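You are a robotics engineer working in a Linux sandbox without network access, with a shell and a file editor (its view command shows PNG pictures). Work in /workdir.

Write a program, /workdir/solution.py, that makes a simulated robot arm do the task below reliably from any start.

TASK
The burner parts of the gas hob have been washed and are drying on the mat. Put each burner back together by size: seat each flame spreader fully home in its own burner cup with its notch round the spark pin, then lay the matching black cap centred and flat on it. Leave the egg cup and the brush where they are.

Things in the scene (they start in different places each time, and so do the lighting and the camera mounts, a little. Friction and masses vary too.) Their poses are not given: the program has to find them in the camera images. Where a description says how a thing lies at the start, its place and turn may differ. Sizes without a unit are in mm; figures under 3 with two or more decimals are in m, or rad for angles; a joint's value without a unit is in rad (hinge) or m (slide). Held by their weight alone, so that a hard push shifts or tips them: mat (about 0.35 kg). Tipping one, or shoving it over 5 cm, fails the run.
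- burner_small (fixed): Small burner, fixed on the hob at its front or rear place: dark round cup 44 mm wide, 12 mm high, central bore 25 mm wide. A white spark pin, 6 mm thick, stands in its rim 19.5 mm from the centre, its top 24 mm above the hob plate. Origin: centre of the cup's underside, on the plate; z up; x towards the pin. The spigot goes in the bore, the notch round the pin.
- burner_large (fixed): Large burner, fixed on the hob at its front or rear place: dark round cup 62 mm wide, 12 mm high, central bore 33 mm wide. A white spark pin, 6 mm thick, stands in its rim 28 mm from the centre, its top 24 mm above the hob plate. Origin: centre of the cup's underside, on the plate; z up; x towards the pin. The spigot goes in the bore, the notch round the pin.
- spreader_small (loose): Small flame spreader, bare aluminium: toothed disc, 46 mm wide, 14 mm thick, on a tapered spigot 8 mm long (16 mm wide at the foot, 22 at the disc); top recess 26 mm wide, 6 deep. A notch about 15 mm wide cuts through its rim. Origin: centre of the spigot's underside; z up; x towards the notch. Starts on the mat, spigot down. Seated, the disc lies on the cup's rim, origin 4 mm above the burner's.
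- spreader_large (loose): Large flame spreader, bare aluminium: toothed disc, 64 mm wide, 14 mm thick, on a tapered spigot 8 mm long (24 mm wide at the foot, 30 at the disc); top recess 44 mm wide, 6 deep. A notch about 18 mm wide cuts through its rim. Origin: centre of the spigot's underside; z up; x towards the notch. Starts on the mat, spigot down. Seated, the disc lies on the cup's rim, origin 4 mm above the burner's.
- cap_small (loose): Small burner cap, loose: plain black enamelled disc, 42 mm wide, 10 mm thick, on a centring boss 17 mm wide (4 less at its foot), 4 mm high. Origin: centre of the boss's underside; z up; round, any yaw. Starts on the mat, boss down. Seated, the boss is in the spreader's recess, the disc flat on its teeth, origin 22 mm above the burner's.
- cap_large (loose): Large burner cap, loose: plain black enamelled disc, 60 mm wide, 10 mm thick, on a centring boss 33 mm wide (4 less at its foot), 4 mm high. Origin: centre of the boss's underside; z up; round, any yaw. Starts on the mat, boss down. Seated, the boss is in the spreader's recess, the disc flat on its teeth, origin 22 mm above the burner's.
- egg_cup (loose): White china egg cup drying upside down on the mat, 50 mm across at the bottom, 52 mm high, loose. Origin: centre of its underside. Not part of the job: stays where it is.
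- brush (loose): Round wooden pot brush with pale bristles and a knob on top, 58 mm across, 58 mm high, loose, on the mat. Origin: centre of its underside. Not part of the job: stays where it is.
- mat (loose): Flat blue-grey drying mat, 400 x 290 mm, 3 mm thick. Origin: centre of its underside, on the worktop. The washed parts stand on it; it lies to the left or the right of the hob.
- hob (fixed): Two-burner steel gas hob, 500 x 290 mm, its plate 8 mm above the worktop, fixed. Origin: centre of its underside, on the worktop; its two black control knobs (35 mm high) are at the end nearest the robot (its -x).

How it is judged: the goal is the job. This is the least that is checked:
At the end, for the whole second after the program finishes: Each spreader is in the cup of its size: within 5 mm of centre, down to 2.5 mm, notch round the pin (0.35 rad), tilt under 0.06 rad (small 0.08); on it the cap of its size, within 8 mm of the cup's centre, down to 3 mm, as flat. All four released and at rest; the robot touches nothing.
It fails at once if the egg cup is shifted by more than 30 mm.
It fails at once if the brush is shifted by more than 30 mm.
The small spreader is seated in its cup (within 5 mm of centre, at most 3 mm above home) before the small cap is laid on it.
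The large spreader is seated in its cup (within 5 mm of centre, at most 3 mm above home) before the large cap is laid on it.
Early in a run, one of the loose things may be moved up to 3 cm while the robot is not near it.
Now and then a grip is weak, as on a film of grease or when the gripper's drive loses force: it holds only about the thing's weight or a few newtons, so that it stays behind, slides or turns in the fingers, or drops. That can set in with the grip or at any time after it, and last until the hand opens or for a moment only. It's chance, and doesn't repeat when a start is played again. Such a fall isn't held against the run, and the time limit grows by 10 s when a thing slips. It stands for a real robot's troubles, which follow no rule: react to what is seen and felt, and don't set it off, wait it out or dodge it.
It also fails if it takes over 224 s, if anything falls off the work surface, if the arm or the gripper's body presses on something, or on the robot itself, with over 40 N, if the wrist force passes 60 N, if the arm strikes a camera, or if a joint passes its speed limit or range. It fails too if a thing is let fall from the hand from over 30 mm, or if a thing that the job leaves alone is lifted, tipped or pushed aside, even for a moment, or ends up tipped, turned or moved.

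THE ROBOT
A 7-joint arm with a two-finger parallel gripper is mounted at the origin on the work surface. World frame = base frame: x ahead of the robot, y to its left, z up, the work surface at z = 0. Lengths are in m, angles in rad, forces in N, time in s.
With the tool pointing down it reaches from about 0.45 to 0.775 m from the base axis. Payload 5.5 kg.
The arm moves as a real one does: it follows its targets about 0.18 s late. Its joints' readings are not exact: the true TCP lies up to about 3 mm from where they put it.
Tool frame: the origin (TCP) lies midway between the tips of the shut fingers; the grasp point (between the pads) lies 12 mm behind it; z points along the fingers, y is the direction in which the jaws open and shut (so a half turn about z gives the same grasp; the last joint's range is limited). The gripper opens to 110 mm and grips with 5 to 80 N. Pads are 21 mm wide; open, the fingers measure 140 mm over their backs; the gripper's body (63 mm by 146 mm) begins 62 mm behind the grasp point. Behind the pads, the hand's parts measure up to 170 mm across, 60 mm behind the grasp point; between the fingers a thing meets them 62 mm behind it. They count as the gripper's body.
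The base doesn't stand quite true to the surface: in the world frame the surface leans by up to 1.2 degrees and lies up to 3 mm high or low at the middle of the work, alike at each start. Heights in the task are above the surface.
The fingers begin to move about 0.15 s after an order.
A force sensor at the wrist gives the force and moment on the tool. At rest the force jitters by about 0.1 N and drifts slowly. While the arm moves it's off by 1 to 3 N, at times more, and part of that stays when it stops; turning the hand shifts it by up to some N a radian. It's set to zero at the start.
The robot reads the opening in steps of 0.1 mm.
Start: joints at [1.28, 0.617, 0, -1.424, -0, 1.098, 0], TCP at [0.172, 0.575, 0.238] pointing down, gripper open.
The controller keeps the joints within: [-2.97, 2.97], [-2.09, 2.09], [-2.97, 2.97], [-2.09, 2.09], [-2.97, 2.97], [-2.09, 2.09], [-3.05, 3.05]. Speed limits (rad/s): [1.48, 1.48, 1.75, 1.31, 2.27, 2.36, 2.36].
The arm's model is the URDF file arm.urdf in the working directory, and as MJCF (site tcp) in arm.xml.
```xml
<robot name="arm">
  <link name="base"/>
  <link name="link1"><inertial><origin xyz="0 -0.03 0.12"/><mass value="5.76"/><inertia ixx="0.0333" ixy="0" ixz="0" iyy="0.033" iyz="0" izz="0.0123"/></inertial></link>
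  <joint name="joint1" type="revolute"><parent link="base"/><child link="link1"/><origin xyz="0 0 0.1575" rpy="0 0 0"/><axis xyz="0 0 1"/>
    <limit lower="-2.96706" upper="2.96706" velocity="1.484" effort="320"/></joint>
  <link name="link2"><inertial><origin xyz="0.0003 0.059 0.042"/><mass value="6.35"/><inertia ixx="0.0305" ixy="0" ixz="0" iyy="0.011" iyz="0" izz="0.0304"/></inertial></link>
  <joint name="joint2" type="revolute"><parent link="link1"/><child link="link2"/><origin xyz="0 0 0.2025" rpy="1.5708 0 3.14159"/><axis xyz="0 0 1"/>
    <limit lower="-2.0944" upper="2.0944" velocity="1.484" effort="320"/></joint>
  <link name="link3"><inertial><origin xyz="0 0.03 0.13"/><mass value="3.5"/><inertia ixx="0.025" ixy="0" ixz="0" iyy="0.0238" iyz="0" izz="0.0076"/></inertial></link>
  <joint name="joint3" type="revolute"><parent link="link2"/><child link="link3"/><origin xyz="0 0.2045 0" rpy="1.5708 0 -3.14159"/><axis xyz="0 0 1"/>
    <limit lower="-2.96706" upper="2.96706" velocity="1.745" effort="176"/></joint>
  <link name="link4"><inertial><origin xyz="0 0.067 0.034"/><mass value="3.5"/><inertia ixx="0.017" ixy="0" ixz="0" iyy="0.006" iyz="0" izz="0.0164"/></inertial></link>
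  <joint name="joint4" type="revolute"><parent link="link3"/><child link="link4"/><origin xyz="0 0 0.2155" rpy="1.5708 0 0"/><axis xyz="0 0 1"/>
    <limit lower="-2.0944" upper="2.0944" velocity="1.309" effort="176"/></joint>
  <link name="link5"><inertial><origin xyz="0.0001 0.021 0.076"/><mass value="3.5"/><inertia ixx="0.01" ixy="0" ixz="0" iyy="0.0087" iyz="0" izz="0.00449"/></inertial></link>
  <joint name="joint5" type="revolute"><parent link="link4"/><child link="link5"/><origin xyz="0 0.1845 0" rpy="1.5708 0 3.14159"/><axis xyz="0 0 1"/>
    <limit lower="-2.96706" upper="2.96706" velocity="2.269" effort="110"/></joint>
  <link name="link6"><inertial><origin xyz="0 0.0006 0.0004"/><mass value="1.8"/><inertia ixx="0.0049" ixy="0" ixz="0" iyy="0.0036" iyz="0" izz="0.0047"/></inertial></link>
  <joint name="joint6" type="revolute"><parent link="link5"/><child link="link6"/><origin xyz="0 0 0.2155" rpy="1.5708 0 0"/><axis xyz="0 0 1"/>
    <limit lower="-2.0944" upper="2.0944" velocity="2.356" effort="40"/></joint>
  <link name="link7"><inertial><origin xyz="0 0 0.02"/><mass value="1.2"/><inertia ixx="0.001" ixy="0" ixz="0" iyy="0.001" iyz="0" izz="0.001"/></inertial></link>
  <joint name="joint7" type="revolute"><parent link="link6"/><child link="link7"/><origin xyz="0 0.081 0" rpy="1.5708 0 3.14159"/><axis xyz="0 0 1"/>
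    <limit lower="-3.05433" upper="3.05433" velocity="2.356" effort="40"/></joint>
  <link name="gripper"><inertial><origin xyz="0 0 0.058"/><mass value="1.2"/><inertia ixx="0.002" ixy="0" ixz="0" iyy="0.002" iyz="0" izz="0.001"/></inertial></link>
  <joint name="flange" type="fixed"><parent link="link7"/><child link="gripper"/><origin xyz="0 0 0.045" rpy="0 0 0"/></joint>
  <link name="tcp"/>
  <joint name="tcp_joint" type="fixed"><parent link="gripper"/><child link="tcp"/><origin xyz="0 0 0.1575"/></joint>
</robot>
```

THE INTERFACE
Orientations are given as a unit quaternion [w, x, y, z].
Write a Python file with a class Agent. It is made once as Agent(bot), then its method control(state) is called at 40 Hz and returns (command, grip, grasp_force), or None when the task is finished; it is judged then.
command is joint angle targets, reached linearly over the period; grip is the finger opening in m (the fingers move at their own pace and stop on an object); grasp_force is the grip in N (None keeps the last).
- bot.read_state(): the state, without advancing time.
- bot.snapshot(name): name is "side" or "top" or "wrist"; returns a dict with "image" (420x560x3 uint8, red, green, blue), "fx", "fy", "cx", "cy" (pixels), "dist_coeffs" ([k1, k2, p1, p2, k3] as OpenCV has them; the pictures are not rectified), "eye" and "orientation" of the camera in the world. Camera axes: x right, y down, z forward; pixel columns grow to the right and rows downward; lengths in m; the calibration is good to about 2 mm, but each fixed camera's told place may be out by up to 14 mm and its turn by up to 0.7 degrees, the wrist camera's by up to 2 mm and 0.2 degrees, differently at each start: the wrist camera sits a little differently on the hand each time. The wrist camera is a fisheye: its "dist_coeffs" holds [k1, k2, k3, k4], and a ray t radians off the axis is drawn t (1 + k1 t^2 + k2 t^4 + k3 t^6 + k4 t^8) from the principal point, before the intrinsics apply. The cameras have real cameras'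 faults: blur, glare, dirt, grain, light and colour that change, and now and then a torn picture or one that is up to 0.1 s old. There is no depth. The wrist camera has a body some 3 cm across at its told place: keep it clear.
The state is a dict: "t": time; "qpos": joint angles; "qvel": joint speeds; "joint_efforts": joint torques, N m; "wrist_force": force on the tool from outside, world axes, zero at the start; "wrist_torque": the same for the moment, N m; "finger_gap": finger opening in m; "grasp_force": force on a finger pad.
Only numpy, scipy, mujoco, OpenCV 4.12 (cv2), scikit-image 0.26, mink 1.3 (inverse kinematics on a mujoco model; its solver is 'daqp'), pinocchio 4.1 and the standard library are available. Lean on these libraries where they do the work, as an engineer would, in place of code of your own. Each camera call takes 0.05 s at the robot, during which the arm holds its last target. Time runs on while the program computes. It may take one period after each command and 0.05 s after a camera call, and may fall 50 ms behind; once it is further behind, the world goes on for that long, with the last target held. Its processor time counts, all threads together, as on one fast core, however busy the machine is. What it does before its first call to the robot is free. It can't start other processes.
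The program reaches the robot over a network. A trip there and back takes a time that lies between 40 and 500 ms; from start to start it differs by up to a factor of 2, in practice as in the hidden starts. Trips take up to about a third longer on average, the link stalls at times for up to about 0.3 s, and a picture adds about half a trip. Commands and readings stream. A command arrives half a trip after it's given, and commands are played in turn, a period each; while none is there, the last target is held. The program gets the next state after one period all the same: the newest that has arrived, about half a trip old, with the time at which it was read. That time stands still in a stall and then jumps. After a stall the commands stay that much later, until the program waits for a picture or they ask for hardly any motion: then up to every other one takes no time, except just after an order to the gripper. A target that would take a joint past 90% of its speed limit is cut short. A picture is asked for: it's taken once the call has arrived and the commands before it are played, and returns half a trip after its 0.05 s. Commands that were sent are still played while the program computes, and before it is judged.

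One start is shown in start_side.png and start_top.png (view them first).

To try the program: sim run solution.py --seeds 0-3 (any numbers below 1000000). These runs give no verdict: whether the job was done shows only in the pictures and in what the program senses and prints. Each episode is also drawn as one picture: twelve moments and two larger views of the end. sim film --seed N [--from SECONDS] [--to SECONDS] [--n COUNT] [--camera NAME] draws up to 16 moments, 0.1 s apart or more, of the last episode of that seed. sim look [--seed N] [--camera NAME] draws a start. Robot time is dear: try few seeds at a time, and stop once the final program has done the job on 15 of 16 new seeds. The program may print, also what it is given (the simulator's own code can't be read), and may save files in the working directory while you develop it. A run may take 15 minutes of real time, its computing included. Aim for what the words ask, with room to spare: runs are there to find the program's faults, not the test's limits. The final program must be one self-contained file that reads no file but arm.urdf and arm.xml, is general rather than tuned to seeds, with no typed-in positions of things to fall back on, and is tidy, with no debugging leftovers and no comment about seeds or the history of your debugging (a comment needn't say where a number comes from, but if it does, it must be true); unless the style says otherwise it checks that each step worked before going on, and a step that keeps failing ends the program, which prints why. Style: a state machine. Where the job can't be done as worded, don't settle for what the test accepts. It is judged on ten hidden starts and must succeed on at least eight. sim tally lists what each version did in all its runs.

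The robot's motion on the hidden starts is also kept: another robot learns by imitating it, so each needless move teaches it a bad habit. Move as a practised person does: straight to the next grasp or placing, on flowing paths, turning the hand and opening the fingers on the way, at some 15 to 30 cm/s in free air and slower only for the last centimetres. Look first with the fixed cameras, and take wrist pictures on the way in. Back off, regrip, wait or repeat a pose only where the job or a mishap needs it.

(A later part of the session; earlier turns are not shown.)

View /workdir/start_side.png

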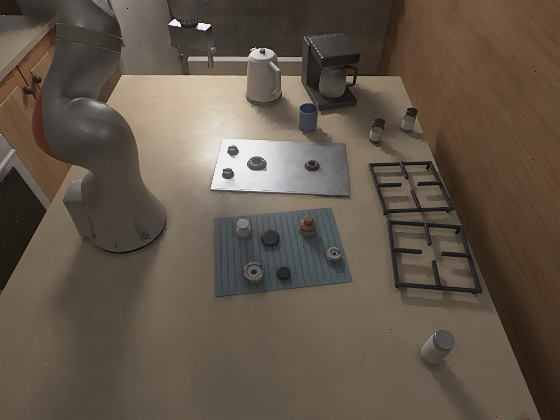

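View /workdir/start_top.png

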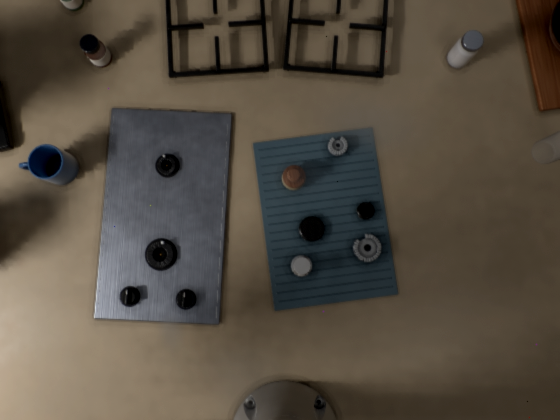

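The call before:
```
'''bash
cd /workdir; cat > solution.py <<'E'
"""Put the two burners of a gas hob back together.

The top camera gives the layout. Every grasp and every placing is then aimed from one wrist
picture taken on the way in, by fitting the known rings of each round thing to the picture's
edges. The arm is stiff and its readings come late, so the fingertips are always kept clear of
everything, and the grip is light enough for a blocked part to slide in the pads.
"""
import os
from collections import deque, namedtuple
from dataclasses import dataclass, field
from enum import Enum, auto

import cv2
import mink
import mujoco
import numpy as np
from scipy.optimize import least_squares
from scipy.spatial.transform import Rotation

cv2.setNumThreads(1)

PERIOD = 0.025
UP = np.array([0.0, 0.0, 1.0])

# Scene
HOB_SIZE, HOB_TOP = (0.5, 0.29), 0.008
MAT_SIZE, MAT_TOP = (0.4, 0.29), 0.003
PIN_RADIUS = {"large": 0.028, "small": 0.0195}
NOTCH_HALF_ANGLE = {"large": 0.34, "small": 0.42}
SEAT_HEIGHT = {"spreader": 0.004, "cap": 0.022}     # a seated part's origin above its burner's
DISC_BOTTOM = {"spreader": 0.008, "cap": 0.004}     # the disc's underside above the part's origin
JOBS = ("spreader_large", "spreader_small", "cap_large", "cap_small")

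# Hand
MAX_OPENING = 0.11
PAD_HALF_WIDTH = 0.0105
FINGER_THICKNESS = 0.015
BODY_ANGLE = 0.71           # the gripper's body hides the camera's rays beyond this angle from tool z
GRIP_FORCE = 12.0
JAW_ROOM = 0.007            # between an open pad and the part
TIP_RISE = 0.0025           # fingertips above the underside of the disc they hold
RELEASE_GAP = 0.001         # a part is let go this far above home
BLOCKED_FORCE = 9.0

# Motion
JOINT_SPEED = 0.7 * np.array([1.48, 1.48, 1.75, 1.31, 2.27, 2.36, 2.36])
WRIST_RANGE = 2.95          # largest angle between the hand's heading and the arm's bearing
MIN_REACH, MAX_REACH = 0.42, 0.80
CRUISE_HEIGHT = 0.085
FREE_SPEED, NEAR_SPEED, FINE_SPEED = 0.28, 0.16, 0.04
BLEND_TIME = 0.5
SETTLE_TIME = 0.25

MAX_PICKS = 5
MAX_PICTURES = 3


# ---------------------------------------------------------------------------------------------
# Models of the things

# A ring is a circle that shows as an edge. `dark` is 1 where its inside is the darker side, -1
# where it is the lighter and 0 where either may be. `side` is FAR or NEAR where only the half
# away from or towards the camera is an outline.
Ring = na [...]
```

View /workdir/dev/m.png

```text
2 0.23360263000000014 []
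3 0.23828169999999993 []
[ 0.17212497  0.57512777  0.23783153  1.27999964 -0.00259   ] [[-0.287 -0.958  0.   ]
 [-0.958  0.287  0.   ]
 [-0.     0.    -1.   ]]
0.006800460000000896 3.05 [-5.32238416e-01  6.74227010e-01  1.56139099e-09 -1.84606822e+00
  3.24677851e-01  6.68063083e-01  1.20735162e+00]
[ 0.44999994 -0.19999996  0.08500001 -1.99999996  0.19999996]
```

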